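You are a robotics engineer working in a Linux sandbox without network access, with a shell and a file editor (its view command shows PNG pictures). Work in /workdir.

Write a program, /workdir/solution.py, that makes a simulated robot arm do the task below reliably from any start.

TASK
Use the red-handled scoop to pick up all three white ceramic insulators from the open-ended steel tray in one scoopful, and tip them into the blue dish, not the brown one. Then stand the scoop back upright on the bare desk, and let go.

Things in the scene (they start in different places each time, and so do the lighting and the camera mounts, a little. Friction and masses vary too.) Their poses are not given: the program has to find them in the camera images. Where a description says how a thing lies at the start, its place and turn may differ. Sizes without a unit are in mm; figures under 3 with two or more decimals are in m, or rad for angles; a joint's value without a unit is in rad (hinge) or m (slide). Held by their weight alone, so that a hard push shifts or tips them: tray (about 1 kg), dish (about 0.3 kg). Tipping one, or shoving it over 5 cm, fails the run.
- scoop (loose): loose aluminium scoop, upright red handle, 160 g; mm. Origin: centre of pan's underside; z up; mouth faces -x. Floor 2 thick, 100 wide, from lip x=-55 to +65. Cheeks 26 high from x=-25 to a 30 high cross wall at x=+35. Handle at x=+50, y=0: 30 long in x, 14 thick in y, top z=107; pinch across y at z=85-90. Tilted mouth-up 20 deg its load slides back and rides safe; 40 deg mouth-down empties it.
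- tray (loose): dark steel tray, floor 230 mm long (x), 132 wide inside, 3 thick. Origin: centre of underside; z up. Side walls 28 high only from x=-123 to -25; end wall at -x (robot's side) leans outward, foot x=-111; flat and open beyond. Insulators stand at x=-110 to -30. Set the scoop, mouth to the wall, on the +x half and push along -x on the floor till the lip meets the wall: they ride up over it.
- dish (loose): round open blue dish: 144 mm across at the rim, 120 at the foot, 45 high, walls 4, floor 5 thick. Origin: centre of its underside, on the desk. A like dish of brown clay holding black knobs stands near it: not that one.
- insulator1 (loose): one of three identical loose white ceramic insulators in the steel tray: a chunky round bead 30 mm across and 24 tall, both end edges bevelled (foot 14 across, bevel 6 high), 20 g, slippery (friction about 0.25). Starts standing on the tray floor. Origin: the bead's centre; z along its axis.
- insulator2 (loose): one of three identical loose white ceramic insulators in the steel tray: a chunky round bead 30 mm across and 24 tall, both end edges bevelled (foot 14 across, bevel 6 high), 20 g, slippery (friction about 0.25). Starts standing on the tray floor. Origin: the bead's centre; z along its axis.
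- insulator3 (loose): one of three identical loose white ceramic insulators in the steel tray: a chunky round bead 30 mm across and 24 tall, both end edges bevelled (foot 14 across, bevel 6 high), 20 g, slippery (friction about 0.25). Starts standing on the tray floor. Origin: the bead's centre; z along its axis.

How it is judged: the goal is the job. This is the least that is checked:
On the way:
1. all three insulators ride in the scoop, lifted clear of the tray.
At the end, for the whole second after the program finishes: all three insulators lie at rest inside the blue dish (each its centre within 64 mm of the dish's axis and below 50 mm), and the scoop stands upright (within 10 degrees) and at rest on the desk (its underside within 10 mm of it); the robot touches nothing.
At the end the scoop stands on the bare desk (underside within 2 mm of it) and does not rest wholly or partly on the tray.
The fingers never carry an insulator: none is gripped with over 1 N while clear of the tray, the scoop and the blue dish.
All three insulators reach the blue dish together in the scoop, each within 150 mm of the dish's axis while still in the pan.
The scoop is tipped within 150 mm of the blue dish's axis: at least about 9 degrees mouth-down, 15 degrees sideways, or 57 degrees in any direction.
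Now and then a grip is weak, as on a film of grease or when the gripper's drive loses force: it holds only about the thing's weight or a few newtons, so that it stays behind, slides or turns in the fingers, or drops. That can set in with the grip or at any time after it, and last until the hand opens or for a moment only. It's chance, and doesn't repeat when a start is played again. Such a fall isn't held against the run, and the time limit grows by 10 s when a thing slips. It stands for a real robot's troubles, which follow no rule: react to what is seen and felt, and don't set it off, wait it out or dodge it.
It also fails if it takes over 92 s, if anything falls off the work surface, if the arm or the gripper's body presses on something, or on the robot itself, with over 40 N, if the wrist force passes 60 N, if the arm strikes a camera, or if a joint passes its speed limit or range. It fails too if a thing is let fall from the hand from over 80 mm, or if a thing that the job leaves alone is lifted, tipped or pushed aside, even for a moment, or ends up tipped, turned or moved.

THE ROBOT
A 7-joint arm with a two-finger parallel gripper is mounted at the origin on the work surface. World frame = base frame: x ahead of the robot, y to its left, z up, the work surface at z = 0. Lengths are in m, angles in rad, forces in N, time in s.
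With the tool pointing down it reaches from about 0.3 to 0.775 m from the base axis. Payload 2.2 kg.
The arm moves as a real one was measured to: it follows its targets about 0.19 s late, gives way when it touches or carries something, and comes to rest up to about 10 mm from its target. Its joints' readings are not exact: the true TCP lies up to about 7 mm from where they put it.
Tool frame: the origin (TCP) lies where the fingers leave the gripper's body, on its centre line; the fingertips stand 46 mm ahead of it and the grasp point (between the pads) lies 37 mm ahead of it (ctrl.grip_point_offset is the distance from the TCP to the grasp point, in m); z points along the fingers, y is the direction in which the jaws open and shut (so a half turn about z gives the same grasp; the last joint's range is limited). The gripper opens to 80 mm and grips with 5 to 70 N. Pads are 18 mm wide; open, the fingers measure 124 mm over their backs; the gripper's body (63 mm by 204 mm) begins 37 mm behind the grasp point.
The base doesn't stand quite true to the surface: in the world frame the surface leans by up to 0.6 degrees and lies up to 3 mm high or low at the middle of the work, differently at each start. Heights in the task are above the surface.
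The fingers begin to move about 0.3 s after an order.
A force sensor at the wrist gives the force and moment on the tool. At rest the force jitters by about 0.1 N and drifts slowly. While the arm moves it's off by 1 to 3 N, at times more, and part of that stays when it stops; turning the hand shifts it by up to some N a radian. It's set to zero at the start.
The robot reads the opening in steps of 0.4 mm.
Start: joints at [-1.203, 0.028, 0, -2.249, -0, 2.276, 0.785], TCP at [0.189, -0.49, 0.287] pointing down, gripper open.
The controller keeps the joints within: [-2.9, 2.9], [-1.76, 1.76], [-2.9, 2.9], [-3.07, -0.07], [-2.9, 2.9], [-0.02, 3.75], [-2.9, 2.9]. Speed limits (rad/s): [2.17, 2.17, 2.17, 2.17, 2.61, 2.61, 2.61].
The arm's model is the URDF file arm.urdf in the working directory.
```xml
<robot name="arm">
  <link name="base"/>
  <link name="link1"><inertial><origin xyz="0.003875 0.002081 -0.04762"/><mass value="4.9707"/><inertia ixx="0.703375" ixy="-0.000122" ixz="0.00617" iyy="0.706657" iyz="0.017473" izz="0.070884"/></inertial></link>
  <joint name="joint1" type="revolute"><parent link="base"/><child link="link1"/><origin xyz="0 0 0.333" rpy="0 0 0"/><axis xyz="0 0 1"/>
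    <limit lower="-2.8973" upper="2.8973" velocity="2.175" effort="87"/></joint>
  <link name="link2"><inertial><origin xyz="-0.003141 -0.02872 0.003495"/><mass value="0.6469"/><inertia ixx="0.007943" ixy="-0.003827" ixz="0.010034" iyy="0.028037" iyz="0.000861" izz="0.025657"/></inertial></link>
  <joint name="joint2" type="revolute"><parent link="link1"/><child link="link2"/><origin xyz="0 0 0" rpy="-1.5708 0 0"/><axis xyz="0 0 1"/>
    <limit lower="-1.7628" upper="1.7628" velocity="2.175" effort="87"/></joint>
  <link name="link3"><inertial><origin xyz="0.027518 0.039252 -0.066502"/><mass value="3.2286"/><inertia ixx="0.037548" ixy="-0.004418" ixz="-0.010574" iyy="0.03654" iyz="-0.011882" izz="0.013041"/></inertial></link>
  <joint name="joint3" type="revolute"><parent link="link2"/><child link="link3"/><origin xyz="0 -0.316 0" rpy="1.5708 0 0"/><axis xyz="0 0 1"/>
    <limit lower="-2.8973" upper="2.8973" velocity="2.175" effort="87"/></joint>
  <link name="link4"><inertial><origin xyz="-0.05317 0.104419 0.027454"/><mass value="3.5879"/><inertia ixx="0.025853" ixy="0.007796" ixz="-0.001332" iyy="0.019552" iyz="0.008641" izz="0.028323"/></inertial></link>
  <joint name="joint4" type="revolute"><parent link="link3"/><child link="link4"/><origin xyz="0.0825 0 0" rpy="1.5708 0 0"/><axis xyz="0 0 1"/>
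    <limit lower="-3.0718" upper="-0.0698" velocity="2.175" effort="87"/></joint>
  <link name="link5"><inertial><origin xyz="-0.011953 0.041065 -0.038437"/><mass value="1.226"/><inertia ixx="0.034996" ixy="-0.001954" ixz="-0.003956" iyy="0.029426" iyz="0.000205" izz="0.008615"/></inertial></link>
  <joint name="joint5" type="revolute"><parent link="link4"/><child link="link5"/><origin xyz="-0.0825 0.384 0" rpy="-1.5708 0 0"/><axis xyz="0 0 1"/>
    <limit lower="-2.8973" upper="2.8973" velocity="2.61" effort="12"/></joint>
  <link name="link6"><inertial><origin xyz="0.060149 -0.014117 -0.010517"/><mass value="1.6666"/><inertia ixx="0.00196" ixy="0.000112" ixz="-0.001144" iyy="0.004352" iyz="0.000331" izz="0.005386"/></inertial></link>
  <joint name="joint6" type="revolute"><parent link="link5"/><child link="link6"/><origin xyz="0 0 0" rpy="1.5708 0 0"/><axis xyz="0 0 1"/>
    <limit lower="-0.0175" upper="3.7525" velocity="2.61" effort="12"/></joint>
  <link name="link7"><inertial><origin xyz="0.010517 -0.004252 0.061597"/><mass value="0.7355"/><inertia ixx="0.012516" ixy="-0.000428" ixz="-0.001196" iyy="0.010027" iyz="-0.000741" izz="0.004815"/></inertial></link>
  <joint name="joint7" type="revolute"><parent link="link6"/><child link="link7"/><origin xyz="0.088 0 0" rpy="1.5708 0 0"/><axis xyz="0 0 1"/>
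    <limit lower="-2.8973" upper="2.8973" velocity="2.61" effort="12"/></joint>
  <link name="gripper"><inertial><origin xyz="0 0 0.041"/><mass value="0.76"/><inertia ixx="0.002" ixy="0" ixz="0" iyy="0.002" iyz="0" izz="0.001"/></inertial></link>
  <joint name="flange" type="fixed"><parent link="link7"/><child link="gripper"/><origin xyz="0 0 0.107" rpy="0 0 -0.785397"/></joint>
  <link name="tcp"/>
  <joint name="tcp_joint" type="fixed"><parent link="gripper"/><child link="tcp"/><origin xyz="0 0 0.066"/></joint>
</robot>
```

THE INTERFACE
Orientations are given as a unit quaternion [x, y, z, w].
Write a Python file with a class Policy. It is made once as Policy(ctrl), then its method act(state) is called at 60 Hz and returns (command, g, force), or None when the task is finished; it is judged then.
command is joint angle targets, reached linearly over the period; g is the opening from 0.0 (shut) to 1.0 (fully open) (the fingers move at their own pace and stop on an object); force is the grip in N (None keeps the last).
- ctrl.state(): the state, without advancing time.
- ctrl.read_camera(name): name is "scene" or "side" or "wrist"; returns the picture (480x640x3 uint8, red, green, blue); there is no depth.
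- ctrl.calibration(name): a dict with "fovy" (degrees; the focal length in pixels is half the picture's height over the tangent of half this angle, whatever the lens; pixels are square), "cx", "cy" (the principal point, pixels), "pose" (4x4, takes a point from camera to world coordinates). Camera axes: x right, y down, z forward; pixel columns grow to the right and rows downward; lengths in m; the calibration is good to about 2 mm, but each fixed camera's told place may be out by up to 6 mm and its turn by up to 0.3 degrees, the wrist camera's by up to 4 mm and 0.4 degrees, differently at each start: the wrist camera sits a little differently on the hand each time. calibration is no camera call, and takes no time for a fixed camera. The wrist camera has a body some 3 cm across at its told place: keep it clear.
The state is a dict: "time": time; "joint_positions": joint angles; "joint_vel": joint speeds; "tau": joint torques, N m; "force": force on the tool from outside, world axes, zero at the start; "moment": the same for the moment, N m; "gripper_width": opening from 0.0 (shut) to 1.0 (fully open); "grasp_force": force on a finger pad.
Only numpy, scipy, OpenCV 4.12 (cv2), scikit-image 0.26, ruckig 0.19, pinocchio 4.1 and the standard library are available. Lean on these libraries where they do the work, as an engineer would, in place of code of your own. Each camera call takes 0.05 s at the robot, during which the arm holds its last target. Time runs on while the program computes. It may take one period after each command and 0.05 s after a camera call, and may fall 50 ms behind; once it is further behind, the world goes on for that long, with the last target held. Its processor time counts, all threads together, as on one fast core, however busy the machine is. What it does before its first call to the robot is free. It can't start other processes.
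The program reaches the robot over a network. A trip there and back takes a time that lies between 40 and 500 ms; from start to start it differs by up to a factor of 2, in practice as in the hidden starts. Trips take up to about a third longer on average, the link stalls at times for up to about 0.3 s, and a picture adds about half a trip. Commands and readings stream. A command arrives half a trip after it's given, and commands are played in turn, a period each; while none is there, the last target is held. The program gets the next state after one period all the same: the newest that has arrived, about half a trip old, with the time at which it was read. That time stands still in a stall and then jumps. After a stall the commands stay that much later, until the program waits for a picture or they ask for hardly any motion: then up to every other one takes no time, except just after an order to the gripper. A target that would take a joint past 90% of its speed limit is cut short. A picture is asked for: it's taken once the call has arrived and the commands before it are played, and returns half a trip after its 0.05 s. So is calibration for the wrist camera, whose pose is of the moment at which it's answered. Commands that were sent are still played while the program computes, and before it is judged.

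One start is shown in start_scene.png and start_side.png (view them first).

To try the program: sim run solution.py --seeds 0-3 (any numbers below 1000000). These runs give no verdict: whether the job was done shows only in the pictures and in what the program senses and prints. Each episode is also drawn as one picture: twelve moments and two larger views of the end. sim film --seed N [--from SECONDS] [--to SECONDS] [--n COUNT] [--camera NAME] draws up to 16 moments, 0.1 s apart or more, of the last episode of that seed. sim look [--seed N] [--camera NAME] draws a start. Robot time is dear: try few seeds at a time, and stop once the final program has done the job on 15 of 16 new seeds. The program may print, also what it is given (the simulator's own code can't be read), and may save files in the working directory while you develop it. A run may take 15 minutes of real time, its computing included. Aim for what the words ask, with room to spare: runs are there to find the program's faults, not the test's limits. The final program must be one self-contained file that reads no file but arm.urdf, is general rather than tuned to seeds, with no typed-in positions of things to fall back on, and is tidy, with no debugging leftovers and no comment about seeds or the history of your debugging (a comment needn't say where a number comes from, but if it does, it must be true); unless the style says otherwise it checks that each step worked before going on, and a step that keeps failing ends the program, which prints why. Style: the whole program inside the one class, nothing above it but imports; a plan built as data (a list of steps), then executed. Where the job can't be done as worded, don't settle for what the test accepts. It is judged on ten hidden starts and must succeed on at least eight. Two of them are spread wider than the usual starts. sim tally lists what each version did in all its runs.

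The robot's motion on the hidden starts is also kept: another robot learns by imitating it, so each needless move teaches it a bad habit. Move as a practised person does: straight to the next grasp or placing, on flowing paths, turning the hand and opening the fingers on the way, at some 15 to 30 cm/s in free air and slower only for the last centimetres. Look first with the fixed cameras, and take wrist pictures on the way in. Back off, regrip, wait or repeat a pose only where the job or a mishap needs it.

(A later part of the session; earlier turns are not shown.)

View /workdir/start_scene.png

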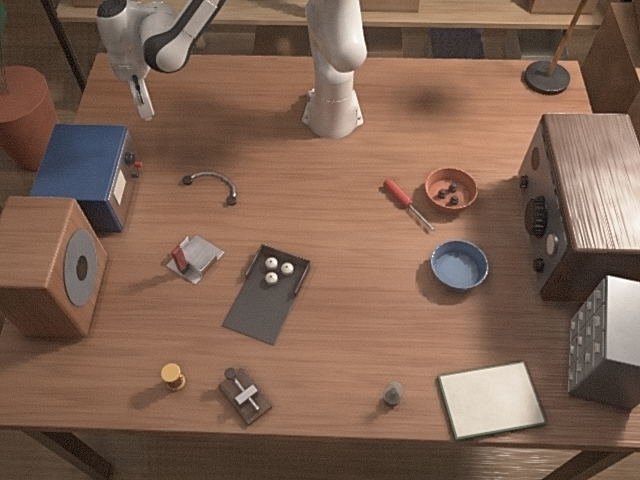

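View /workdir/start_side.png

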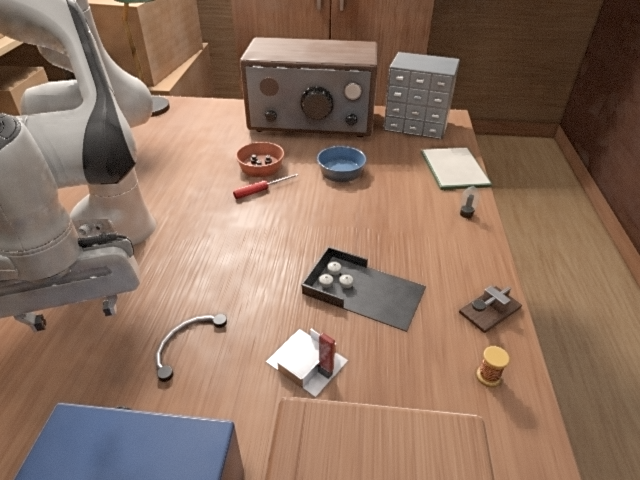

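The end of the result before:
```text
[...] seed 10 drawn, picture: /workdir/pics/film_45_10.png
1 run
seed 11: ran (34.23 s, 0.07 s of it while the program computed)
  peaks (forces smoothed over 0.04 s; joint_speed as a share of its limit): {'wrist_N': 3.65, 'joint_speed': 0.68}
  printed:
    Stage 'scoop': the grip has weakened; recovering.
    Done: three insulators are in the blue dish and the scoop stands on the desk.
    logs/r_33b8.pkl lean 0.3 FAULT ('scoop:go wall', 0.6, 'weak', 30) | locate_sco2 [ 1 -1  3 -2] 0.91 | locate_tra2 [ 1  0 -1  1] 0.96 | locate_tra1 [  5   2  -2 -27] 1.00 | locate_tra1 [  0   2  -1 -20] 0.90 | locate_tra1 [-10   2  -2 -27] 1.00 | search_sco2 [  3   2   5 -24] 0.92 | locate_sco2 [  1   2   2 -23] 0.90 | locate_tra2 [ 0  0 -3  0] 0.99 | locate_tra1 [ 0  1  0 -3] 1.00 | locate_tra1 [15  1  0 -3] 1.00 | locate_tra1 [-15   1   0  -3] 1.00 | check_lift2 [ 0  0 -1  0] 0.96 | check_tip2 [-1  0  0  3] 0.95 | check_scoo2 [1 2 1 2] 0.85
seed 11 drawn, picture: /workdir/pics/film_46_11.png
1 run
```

```bash
cd /workdir; python - <<'E'
import pickle,numpy as np
np.set_printoptions(precision=3,suppress=True,linewidth=200)
log,pics,m=pickle.load(open('logs/r_6739.pkl','rb'))
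last=None
for l in log:
    if l['tag']!=last: print(round(l['time'],2),l['tag'],round(l['grasp_force'],1),round(l['gripper_width']*80,1),l['ref'],np.round(l['force'],1)); last=l['tag']
print(m['places'],m['seen'])
for l in log[-130::6]: print(round(l['time'],2),l['tag'],round(l['grasp_force'],1),round(l['gripper_width']*80,1),l['ref'],l['now'],np.round(l['force'],1))
E
sim film --seed 10 --from 12 --to 29 --n 16 --camera side
```

```text
0.0 pick:go scoop 0.0 80.1 [ 0.171 -0.444  0.164 -1.203 -0.002  0.   ] [0. 0. 0.]
2.85 pick:locate_scoop 0.0 48.1 [ 0.616 -0.315  0.06  -0.245  0.     0.   ] [ 0.6  0.2 -0.2]
2.99 pick:go scoop 0.0 48.1 [ 0.616 -0.315  0.06  -0.245  0.     0.   ] [ 1.5  0.5 -0.2]
3.77 pick:grasp 0.0 48.1 [ 0.614 -0.32   0.027 -0.263  0.    -0.   ] [ 0.3 -0.6  1.2]
4.67 scoop:rise 69.6 13.4 [ 0.613 -0.324  0.002 -0.276 -0.    -0.   ] [-0.3 -1.   1.4]
5.06 scoop:go lane 69.5 13.4 [ 0.613 -0.324  0.043 -0.276 -0.    -0.   ] [-0.3 -0.5 -2.8]
6.5 scoop:locate_tray 69.5 13.4 [ 0.631 -0.132  0.044 -0.017 -0.044  0.   ] [ 0.   1.1 -0.7]
6.63 scoop:land 69.5 13.4 [ 0.632 -0.129  0.044 -0.006 -0.044 -0.001] [ 0.5  0.6 -2.1]
8.18 scoop:push 69.5 13.4 [ 0.635 -0.132  0.    -0.048 -0.044 -0.   ] [-0.2 -0.2  0.8]
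9.97 scoop:go wall 69.5 13.4 [ 0.537 -0.127  0.004 -0.048 -0.044 -0.   ] [ 1.6 -0.5  0.8]
11.02 scoop:check_lift 69.5 13.4 [ 0.538 -0.127  0.092 -0.048  0.401 -0.   ] [ 0.4 -0.2 -2.9]
11.18 carry:go dish 69.5 13.4 [ 0.539 -0.127  0.092 -0.047  0.401 -0.   ] [ 0.8 -0.4 -1.5]
11.91 put down:carry_to_refuge 5.0 13.7 [ 0.543 -0.107  0.091 -0.088  0.391 -0.   ] [-0.1 -1.5 -1.9]
12.89 put down:lower refuge 5.0 13.7 [ 0.629 -0.13   0.091 -0.051  0.391 -0.   ] [ 1.  -0.5 -1.1]
13.36 let go:release 5.0 13.7 [ 0.635 -0.132  0.087 -0.048  0.371 -0.   ] [ 1.3 -0.3  4.2]
14.07 let go:clear_handle 0.0 21.0 [ 0.635 -0.132  0.087 -0.048  0.371 -0.   ] [-0.5 -1.  -1.2]
15.22 search:search_scoop 0.0 48.1 [ 0.635 -0.132  0.097 -0.048  0.     0.   ] [ 0.9 -0.6  2.5]
15.37 pick:go scoop 0.0 48.1 [ 0.635 -0.132  0.097 -0.048 -0.    -0.   ] [-0.8 -0.3 -0.1]
16.49 pick:locate_scoop 0.0 48.1 [ 0.686 -0.138  0.071 -0.079 -0.    -0.   ] [ 1.1 -0.7 -0.4]
16.64 pick:go scoop 0.0 48.1 [ 0.684 -0.14   0.072 -0.092  0.001  0.001] [ 0.8 -0.6 -0.2]
17.38 pick:grasp 0.0 48.1 [ 0.685 -0.138  0.03  -0.086  0.     0.   ] [-0.3 -0.6  1.5]
18.27 lift:go scoop 51.2 13.7 [ 0.686 -0.136  0.007 -0.083 -0.001 -0.   ] [-0.1 -1.   1.6]
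{'scoop': array([ 0.685, -0.136,  0.008, -0.083,  0.   , -0.   ]), 'tray': array([ 0.598, -0.137,  0.003, -0.048,  0.   , -0.   ]), 'lane': array([ 0.58 , -0.129,  0.003, -0.048,  0.   , -0.   ]), 'wall': array([ 0.488, -0.125,  0.003, -0.048,  0.   , -0.   ]), 'dish': array([ 0.583,  0.369,  0.003, -0.955, -0.   , -0.   ]), 'rest': array([ 0.565,  0.148,  0.003, -0.932,  0.   ,  0.   ]), 'refuge': array([ 0.635, -0.132,  0.006, -0.048,  0.   , -0.   ])} {'scoop': array([ 0.616, -0.315,  0.   , -0.245,  0.   ,  0.   ]), 'tray': array([ 0.598, -0.13 , -0.   , -0.017, -0.   ,  0.   ]), 'dish': array([ 0.584,  0.376, -0.   , -0.955, -0.   , -0.   ]), 'rest': array([ 0.565,  0.155,  0.   , -0.932,  0.   ,  0.   ])}
25.43 lift:go scoop 69.7 13.4 [ 0.683 -0.136  0.063 -0.083  0.25  -0.   ] [ 0.642 -0.126  0.097 -0.091  0.326  0.011] [ 0.3 -0.1 -4.5]
25.53 lift:go scoop 69.7 13.4 [ 0.683 -0.136  0.063 -0.083  0.25  -0.   ] [ 0.653 -0.122  0.101 -0.081  0.291  0.007] [ 2.3 -2.8  0.7]
25.62 lift:go scoop 69.6 13.4 [ 0.683 -0.136  0.063 -0.083  0.25  -0.   ] [ 0.648 -0.12   0.099 -0.08   0.309  0.009] [-0.3  0.8  0.2]
25.72 lift:go scoop 69.7 13.4 [ 0.683 -0.136  0.063 -0.083  0.25  -0.   ] [ 0.645 -0.12   0.089 -0.08   0.323  0.01 ] [-2.  -2.2 -1.3]
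25.82 lift:go scoop 69.7 13.4 [ 0.683 -0.136  0.063 -0.083  0.25  -0.   ] [ 0.645 -0.119  0.082 -0.079  0.325  0.01 ] [-0.5 -0.1 -4.6]
25.93 lift:go scoop 69.7 13.4 [ 0.683 -0.136  0.063 -0.083  0.25  -0.   ] [ 0.647 -0.121  0.083 -0.08   0.316  0.009] [-1.3 -1.3 -4.4]
26.03 lift:go scoop 69.7 13.4 [ 0.683 -0.136  0.063 -0.083  0.25  -0.   ] [ 0.655 -0.124  0.088 -0.084  0.286  0.006] [ 0.1 -0.1 -3. ]
26.12 lift:go scoop 69.7 13.4 [ 0.683 -0.136  0.063 -0.083  0.25  -0.   ] [ 0.662 -0.127  0.101 -0.086  0.258  0.003] [ 1.5 -3.2  2.3]
26.23 lift:go scoop 69.7 13.4 [ 0.683 -0.136  0.063 -0.083  0.25  -0.   ] [ 0.653 -0.122  0.099 -0.082  0.292  0.007] [1.6 0.3 4.6]
26.27 lift:go scoop 69.6 13.4 [ 0.683 -0.136  0.063 -0.083  0.25  -0.   ] [ 0.648 -0.121  0.093 -0.08   0.309  0.008] [-2.9  0.3 -2. ]
26.43 lift:go scoop 69.7 13.4 [ 0.683 -0.136  0.063 -0.083  0.25  -0.   ] [ 0.636 -0.118  0.065 -0.078  0.357  0.012] [-2.  -0.6 -4.7]
26.53 lift:go scoop 69.7 13.4 [ 0.683 -0.136  0.063 -0.083  0.25  -0.   ] [ 0.637 -0.118  0.062 -0.077  0.356  0.012] [ 0.3 -0.9 -4.2]
26.63 lift:go scoop 69.7 13.4 [ 0.683 -0.136  0.063 -0.083  0.25  -0.   ] [ 0.644 -0.119  0.075 -0.078  0.331  0.01 ] [-1.6  0.  -4.6]
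26.73 lift:go scoop 69.7 13.4 [ 0.683 -0.136  0.063 -0.083  0.25  -0.   ] [ 0.659 -0.123  0.097 -0.082  0.271  0.004] [ 2.3 -1.2 -3. ]
26.82 lift:go scoop 69.7 13.4 [ 0.683 -0.136  0.063 -0.083  0.25  -0.   ] [ 0.667 -0.124  0.124 -0.082  0.236  0.001] [ 0.5 -2.4  4.9]
26.93 lift:go scoop 69.7 13.4 [ 0.683 -0.136  0.063 -0.083  0.25  -0.   ] [ 0.665 -0.119  0.127 -0.074  0.243  0.002] [-1.7  0.2 -3.4]
27.02 lift:go scoop 69.7 13.4 [ 0.683 -0.136  0.063 -0.083  0.25  -0.   ] [ 0.664 -0.118  0.124 -0.073  0.249  0.002] [ 0.4 -1.6  1.4]
27.13 lift:go scoop 69.7 13.4 [ 0.683 -0.136  0.063 -0.083  0.25  -0.   ] [ 0.645 -0.115  0.103 -0.072  0.318  0.009] [-1.2 -1.1 -0.4]
27.23 lift:go scoop 69.7 13.4 [ 0.683 -0.136  0.063 -0.083  0.25  -0.   ] [ 0.627 -0.113  0.069 -0.072  0.389  0.015] [-0.2  1.3 -5. ]
27.33 lift:go scoop 69.7 13.4 [ 0.683 -0.136  0.063 -0.083  0.25  -0.   ] [ 0.62  -0.117  0.041 -0.079  0.414  0.016] [ 1.2  0.2 -0.1]
27.43 lift:go scoop 69.7 13.7 [ 0.683 -0.136  0.063 -0.083  0.25  -0.   ] [ 0.61  -0.122  0.036 -0.089  0.446  0.017] [-0.7  1.4 17.9]
27.53 lift:go scoop 69.7 13.7 [ 0.683 -0.136  0.063 -0.083  0.25  -0.   ] [ 0.612 -0.126  0.035 -0.095  0.438  0.016] [ 4.   2.1 16.8]
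picture: /workdir/pics/part_1_10.png
```

View /workdir/pics/part_1_10.png

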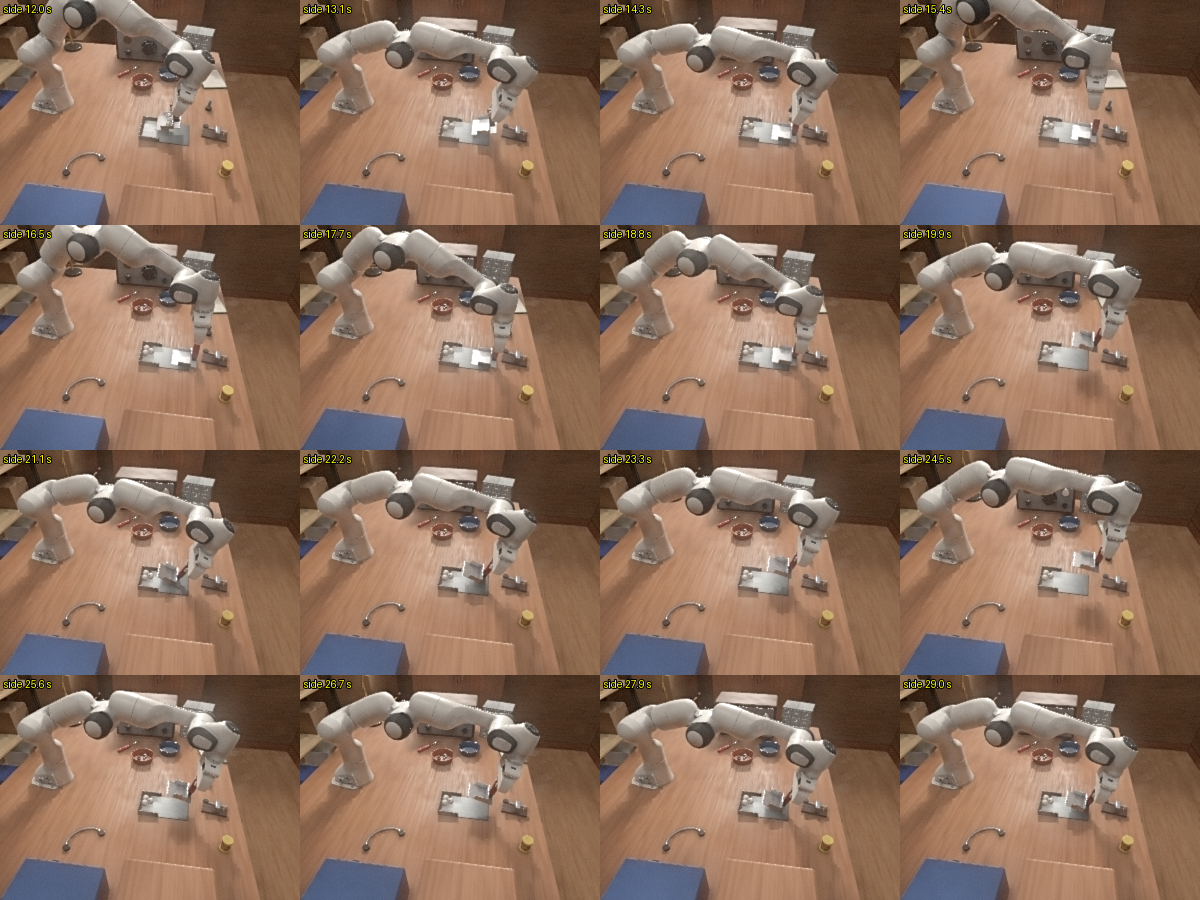

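```bash
cd /workdir; python - <<'E'
import pickle,numpy as np
np.set_printoptions(precision=3,suppress=True,linewidth=200)
for f,a,b in(('6739',11.3,14.3),('33b8',0,0)):
  log,pics,m=pickle.load(open('logs/r_%s.pkl'%f,'rb'))
  for l in log[::4]:
    if a<l['time']<b or (not a and l['tag'].startswith(('put','let'))): print(round(l['time'],2),l['tag'],round(l['grasp_force'],1),l['ref'][[0,2,4]],l['now'][[0,2,4]],np.round(l['force'],1),np.round(l['moment'],2))
E
sim film --seed 10 --from 11.4 --to 14.7 --n 12 --camera scene
```

```text
11.52 carry:go dish 69.5 [0.539 0.092 0.401] [0.539 0.092 0.402] [-0.1 -0.5 -2.2] [-0.05 -0.84  0.01]
11.59 carry:go dish 69.5 [0.539 0.092 0.401] [0.539 0.092 0.402] [-0.  -0.4 -2.1] [-0.04 -0.84 -0.  ]
11.66 carry:go dish 69.5 [0.54  0.092 0.399] [0.539 0.092 0.402] [ 0.1 -0.5 -2.1] [-0.06 -0.86 -0.  ]
11.72 carry:go dish 5.0 [0.541 0.091 0.396] [0.539 0.092 0.402] [-0.  -0.3 -1.9] [-0.03 -0.77 -0.  ]
11.78 carry:go dish 5.0 [0.542 0.091 0.393] [0.539 0.092 0.402] [-0.2 -0.7 -2.2] [-0.14 -0.76  0.05]
11.85 carry:go dish 5.0 [0.543 0.091 0.391] [0.539 0.092 0.402] [-0.1 -1.3 -2.3] [-0.13 -0.85  0.05]
11.93 put down:carry_to_refuge 5.0 [0.543 0.091 0.391] [0.54  0.092 0.4  ] [ 0.4 -1.7 -2.2] [-0.19 -0.87  0.05]
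11.97 put down:carry_to_refuge 5.0 [0.544 0.091 0.391] [0.541 0.091 0.397] [ 0.5 -1.  -1.9] [-0.1  -0.74  0.02]
12.06 put down:carry_to_refuge 5.0 [0.547 0.091 0.391] [0.543 0.091 0.393] [ 0.2  0.3 -2.2] [ 0.   -0.81 -0.05]
12.12 put down:carry_to_refuge 5.0 [0.553 0.091 0.391] [0.543 0.09  0.392] [ 0.3  0.4 -2.1] [ 0.03 -0.79 -0.05]
12.19 put down:carry_to_refuge 5.0 [0.562 0.091 0.391] [0.543 0.09  0.392] [-0.  -0.3 -2. ] [-0.06 -0.75 -0.  ]
12.25 put down:carry_to_refuge 5.0 [0.574 0.091 0.391] [0.543 0.09  0.391] [ 0.1 -0.5 -2. ] [-0.07 -0.8   0.  ]
12.32 put down:carry_to_refuge 5.0 [0.585 0.091 0.391] [0.545 0.09  0.389] [-1.2 -0.4 -1.5] [-0.04 -0.56 -0.  ]
12.39 put down:carry_to_refuge 5.0 [0.594 0.091 0.391] [0.551 0.091 0.389] [-1.4 -0.  -1.2] [-0.05 -0.52 -0.01]
12.46 put down:carry_to_refuge 5.0 [0.602 0.091 0.391] [0.559 0.092 0.388] [-1.9 -0.3 -1.1] [-0.05 -0.51  0.  ]
12.53 put down:carry_to_refuge 5.0 [0.609 0.091 0.391] [0.57  0.092 0.392] [-0.7 -0.9 -1.2] [-0.05 -0.61 -0.  ]
12.59 put down:carry_to_refuge 5.0 [0.615 0.091 0.391] [0.58  0.092 0.394] [ 0.1 -0.6 -1.8] [-0.08 -0.72  0.01]
12.66 put down:carry_to_refuge 5.0 [0.62  0.091 0.391] [0.591 0.091 0.392] [ 0.8 -0.8 -2.1] [-0.07 -0.74  0.  ]
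12.72 put down:carry_to_refuge 5.0 [0.624 0.091 0.391] [0.599 0.091 0.39 ] [ 0.6 -0.6 -1.5] [-0.07 -0.73  0.01]
12.79 put down:carry_to_refuge 5.0 [0.626 0.091 0.391] [0.607 0.092 0.389] [ 1.2 -0.4 -1.2] [-0.07 -0.73  0.01]
12.85 put down:carry_to_refuge 5.0 [0.628 0.091 0.391] [0.613 0.093 0.39 ] [ 0.7 -1.  -1.3] [-0.07 -0.74  0.01]
12.93 put down:lower refuge 5.0 [0.63  0.091 0.391] [0.618 0.093 0.392] [ 0.8 -0.8 -0.9] [-0.06 -0.73  0.01]
12.96 put down:lower refuge 5.0 [0.631 0.091 0.391] [0.619 0.092 0.395] [ 0.8 -0.5 -0.5] [-0.06 -0.75  0.01]
12.96 put down:lower refuge 5.0 [0.632 0.091 0.39 ] [0.619 0.092 0.395] [ 0.8 -0.5 -0.5] [-0.06 -0.75  0.01]
13.12 put down:lower refuge 5.0 [0.633 0.091 0.389] [0.616 0.083 0.432] [ 0.7 -0.  -0.5] [-0.06 -0.84 -0.  ]
13.19 put down:lower refuge 5.0 [0.634 0.09  0.387] [0.616 0.077 0.435] [-0.9 -0.3 -5.5] [-0.1  -0.8   0.01]
13.26 put down:lower refuge 5.0 [0.635 0.089 0.382] [0.623 0.077 0.413] [ 1.2 -0.5 -3.7] [-0.1  -0.87  0.02]
13.33 put down:lower refuge 5.0 [0.635 0.088 0.374] [0.626 0.083 0.4  ] [ 2.5 -0.6  3.3] [-0.06 -0.95  0.02]
13.39 let go:release 5.0 [0.635 0.087 0.371] [0.621 0.082 0.418] [ 0.8 -0.3  4. ] [-0.04 -0.69  0.01]
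13.46 let go:release 5.0 [0.635 0.087 0.371] [0.61  0.072 0.458] [-0.2 -0.9 -0.9] [-0.07 -0.64 -0.  ]
13.52 let go:release 5.0 [0.635 0.087 0.371] [0.602 0.062 0.488] [-0.2 -0.7 -2.2] [-0.26 -0.73  0.05]
13.57 let go:release 5.0 [0.635 0.087 0.371] [0.597 0.055 0.506] [-0.6 -0.3 -4.1] [ 0.04 -0.74 -0.07]
13.65 let go:release 5.0 [0.635 0.087 0.371] [0.599 0.054 0.498] [-3.2 -0.4 -6.8] [-0.08 -0.63 -0.01]
13.72 let go:release 70.0 [0.635 0.087 0.371] [0.619 0.065 0.426] [ -2.3  -0.6 -10. ] [-0.08 -0.72 -0.01]
13.78 let go:release 70.0 [0.635 0.087 0.371] [0.637 0.082 0.363] [ 4.  -1.6  0.9] [-0.15 -1.29  0.04]
13.85 let go:release 70.0 [0.635 0.087 0.371] [0.644 0.105 0.331] [ 2.  -1.2  6.6] [-0.06 -0.63  0.02]
13.93 let go:release 70.0 [0.635 0.087 0.371] [0.639 0.106 0.347] [ 0.3 -0.3  2.2] [-0.01 -0.51  0.  ]
13.99 let go:release 0.0 [0.635 0.087 0.371] [0.634 0.097 0.368] [-0.6 -0.   0.3] [-0.02 -0.52  0.  ]
14.07 let go:clear_handle 0.0 [0.635 0.087 0.371] [0.628 0.086 0.391] [-0.5 -1.  -1.2] [-0.04 -0.55  0.01]
14.12 let go:clear_handle 0.0 [0.635 0.087 0.369] [0.624 0.078 0.404] [-0.4 -0.6 -1.2] [-0.05 -0.57  0.01]
14.19 let go:clear_handle 0.0 [0.635 0.088 0.359] [0.622 0.074 0.412] [-0.2 -0.8 -1.2] [-0.06 -0.6   0.01]
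14.26 let go:clear_handle 0.0 [0.635 0.088 0.348] [0.622 0.072 0.414] [-0.1 -0.4 -0.8] [-0.05 -0.6  -0.  ]
10.46 put down:carry_to_refuge 5.0 [0.538 0.088 0.394] [0.537 0.082 0.355] [ 1.4 -0.  -1.3] [-0.13 -0.24 -0.  ]
10.53 put down:carry_to_refuge 5.0 [0.538 0.088 0.394] [0.537 0.087 0.381] [ 2.2 -0.6 -1.4] [-0.22 -0.32 -0.  ]
10.58 put down:carry_to_refuge 5.0 [0.54  0.088 0.394] [0.538 0.089 0.392] [ 1.  -0.6 -1.1] [-0.11 -0.16 -0.01]
10.67 put down:carry_to_refuge 5.0 [0.545 0.088 0.394] [0.538 0.089 0.396] [ 0.6 -0.5 -1.6] [-0.19 -0.23 -0.02]
10.72 put down:carry_to_refuge 5.0 [0.552 0.088 0.394] [0.537 0.089 0.396] [ 0.2 -0.2 -1.8] [-0.1  -0.13 -0.  ]
10.8 put down:carry_to_refuge 5.0 [0.563 0.088 0.394] [0.538 0.089 0.396] [-0.7  0.4 -1.6] [-0.02  0.   -0.01]
10.86 put down:carry_to_refuge 5.0 [0.575 0.088 0.394] [0.541 0.089 0.395] [-1.   0.5 -1.7] [-0.02  0.01  0.  ]
10.93 put down:carry_to_refuge 5.0 [0.587 0.088 0.394] [0.547 0.089 0.394] [-0.7  0.8 -1.8] [-0.01  0.02 -0.  ]
10.99 put down:carry_to_refuge 5.0 [0.599 0.088 0.394] [0.555 0.089 0.394] [-0.4  1.1 -1.6] [-0.01 -0.    0.  ]
11.06 put down:carry_to_refuge 5.0 [0.609 0.088 0.394] [0.567 0.09  0.393] [-0.3  0.2 -1.2] [-0.06 -0.07  0.  ]
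11.12 put down:carry_to_refuge 5.0 [0.616 0.088 0.394] [0.579 0.09  0.393] [-0.1 -0.2 -1.6] [-0.1  -0.12 -0.  ]
11.19 put down:lower refuge 5.0 [0.621 0.088 0.393] [0.592 0.09  0.393] [ 0.5 -0.2 -1.4] [-0.14 -0.18 -0.  ]
11.27 put down:lower refuge 5.0 [0.622 0.087 0.387] [0.605 0.09  0.393] [ 1.7 -1.  -1.6] [-0.19 -0.25 -0.  ]
11.33 put down:lower refuge 5.0 [0.622 0.084 0.37 ] [0.614 0.09  0.393] [ 1.6 -0.5 -1.3] [-0.2  -0.28  0.01]
11.39 put down:lower refuge 5.0 [0.622 0.079 0.344] [0.619 0.09  0.393] [ 1.1 -1.  -1.4] [-0.2  -0.27 -0.01]
11.46 put down:lower refuge 5.0 [0.622 0.073 0.318] [0.622 0.089 0.392] [ 2.1 -0.9 -1.3] [-0.21 -0.41 -0.01]
11.53 put down:lower refuge 5.0 [0.622 0.068 0.291] [0.621 0.088 0.389] [ 0.7 -0.7 -1.1] [-0.14 -0.05 -0.  ]
11.6 put down:lower refuge 5.0 [0.622 0.063 0.264] [0.622 0.083 0.366] [ 0.9 -0.3 -1.3] [-0.08 -0.15 -0.01]
11.67 put down:lower refuge 5.0 [0.622 0.058 0.238] [0.622 0.077 0.336] [ 0.3 -0.4 -1.6] [-0.06 -0.05 -0.  ]
11.72 put down:lower refuge 5.0 [0.622 0.053 0.211] [0.622 0.071 0.311] [ 0.7 -0.1 -1.5] [-0.03  0.01 -0.  ]
11.8 put down:lower refuge 5.0 [0.622 0.047 0.184] [0.622 0.065 0.279] [ 0.9 -0.5  1.1] [-0.1   0.06  0.01]
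11.85 put down:lower refuge 5.0 [0.622 0.042 0.158] [0.623 0.062 0.258] [ 0.2 -0.3  0.5] [-0.03  0.08  0.01]
11.93 put down:lower refuge 5.0 [0.622 0.037 0.131] [0.623 0.057 0.224] [ 0.3 -0.   0.3] [-0.    0.12  0.01]
11.99 put down:lower refuge 5.0 [0.622 0.032 0.104] [0.623 0.053 0.2  ] [0.5 0.6 0.5] [0.02 0.15 0.01]
12.06 put down:lower refuge 5.0 [0.622 0.027 0.078] [0.623 0.049 0.174] [ 0.1 -0.   0.5] [0.05 0.19 0.01]
12.12 put down:lower refuge 5.0 [0.622 0.021 0.051] [0.623 0.043 0.147] [0.8 0.2 0.8] [0.08 0.23 0.01]
12.2 put down:lower refuge 5.0 [0.622 0.016 0.026] [0.623 0.037 0.118] [ 0.4 -0.2 -0.1] [ 0.12  0.27 -0.  ]
12.26 put down:lower refuge 5.0 [0.622 0.013 0.007] [0.623 0.032 0.094] [ 0.4 -0.2  0. ] [0.14 0.31 0.  ]
12.32 put down:lower refuge 5.0 [0.622 0.011 0.001] [0.622 0.027 0.071] [ 0.6 -0.2 -0.5] [0.16 0.33 0.01]
12.39 put down:lower refuge 5.0 [0.622 0.01  0.   ] [0.622 0.022 0.042] [ 0.2 -0.2 -0.2] [0.21 0.38 0.  ]
12.47 put down:lower refuge 5.0 [0.622 0.009 0.   ] [0.622 0.017 0.015] [-0.4  0.3 -0.7] [ 0.26  0.47 -0.  ]
12.53 put down:lower refuge 5.0 [0.622 0.007 0.   ] [0.621 0.015 0.003] [-1.1  0.1 -0.6] [0.28 0.49 0.01]
12.6 put down:lower refuge 5.0 [0.622 0.006 0.   ] [0.622 0.013 0.   ] [ 0.2  0.  -0. ] [ 0.27  0.42 -0.  ]
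12.66 put down:lower refuge 5.0 [0.622 0.005 0.   ] [0.621 0.012 0.002] [ 0.1  0.2 -0.4] [ 0.27  0.42 -0.  ]
12.72 put down:lower refuge 5.0 [0.622 0.004 0.   ] [0.621 0.011 0.002] [ 0.2 -0.1 -0.3] [ 0.26  0.4  -0.  ]
12.79 put down:lower refuge 5.0 [0.622 0.003 0.   ] [0.621 0.01  0.003] [ 0.3 -0.  -0.1] [ 0.26  0.41 -0.  ]
12.86 put down:lower refuge 5.0 [0.622 0.001 0.   ] [0.621 0.009 0.003] [0. 0. 0.] [ 0.24  0.42 -0.01]
12.92 put down:lower refuge 5.0 [0.622 0.    0.   ] [0.621 0.008 0.003] [-0.1 -0.  -0.2] [0.25 0.41 0.01]
12.99 put down:lower refuge 5.0 [ 0.622 -0.001  0.   ] [0.622 0.007 0.001] [ 0.3 -0.1  0. ] [0.25 0.35 0.01]
13.07 let go:release 5.0 [ 0.622 -0.001  0.   ] [ 0.623  0.007 -0.   ] [-0.8  0.3  2.4] [ 0.2   0.45 -0.01]
13.11 let go:release 5.0 [ 0.622 -0.     0.   ] [ 0.623  0.007 -0.   ] [-0.7  0.3  2.7] [ 0.19  0.46 -0.01]
13.11 let go:release 5.0 [0.622 0.002 0.   ] [ 0.623  0.007 -0.   ] [-0.7  0.3  2.7] [ 0.19  0.46 -0.01]
13.27 let go:release 70.0 [0.622 0.005 0.   ] [ 0.624  0.007 -0.002] [-0.6  0.1  2.4] [ 0.16  0.52 -0.02]
13.33 let go:release 70.0 [0.622 0.006 0.   ] [ 0.624  0.007 -0.002] [-0.6  0.3  2.2] [ 0.19  0.5  -0.01]
13.38 let go:release 70.0 [0.622 0.006 0.   ] [ 0.624  0.007 -0.002] [-0.6  0.2  2.2] [ 0.18  0.5  -0.01]
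13.47 let go:release 70.0 [0.622 0.006 0.   ] [ 0.624  0.007 -0.003] [-0.1  0.2  0.1] [0.23 0.48 0.01]
13.53 let go:release 0.0 [0.622 0.006 0.   ] [ 0.623  0.007 -0.001] [-0.1  0.1  0.3] [0.24 0.37 0.  ]
13.6 let go:clear_handle 0.0 [0.622 0.006 0.   ] [ 0.623  0.007 -0.   ] [-0.4  0.2  0.5] [ 0.24  0.36 -0.  ]
13.67 let go:clear_handle 0.0 [0.622 0.007 0.   ] [0.622 0.007 0.001] [-0.2 -0.   0.2] [0.23 0.38 0.  ]
13.73 let go:clear_handle 0.0 [0.622 0.009 0.   ] [0.621 0.006 0.002] [-0.1  0.1  0. ] [ 0.25  0.39 -0.  ]
13.79 let go:clear_handle 0.0 [0.622 0.015 0.   ] [0.621 0.006 0.002] [-0.1  0.2  0.2] [ 0.25  0.37 -0.01]
13.86 let go:clear_handle 0.0 [0.622 0.023 0.   ] [0.621 0.006 0.002] [-0.   0.1  0. ] [0.25 0.37 0.  ]
13.93 let go:clear_handle 0.0 [0.622 0.033 0.   ] [0.621 0.006 0.002] [-0.2  0.2 -0.1] [ 0.25  0.39 -0.  ]
13.99 let go:clear_handle 0.0 [0.622 0.043 0.   ] [0.622 0.007 0.002] [ 0.2  0.1 -0.5] [0.26 0.39 0.  ]
14.05 let go:clear_handle 0.0 [0.622 0.052 0.   ] [0.622 0.01  0.001] [-0.4  0.3 -0.7] [0.26 0.4  0.  ]
14.13 let go:clear_handle 0.0 [0.622 0.058 0.   ] [0.622 0.018 0.001] [ 0.   0.3 -1.1] [ 0.25  0.39 -0.01]
14.2 let go:clear_handle 0.0 [0.622 0.061 0.   ] [0.622 0.028 0.001] [-0.1 -0.3 -0.5] [ 0.24  0.38 -0.  ]
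14.27 let go:clear_handle 0.0 [0.622 0.061 0.   ] [0.623 0.039 0.001] [0.3 0.1 0.1] [0.23 0.36 0.  ]
picture: /workdir/pics/part_2_10.png
```

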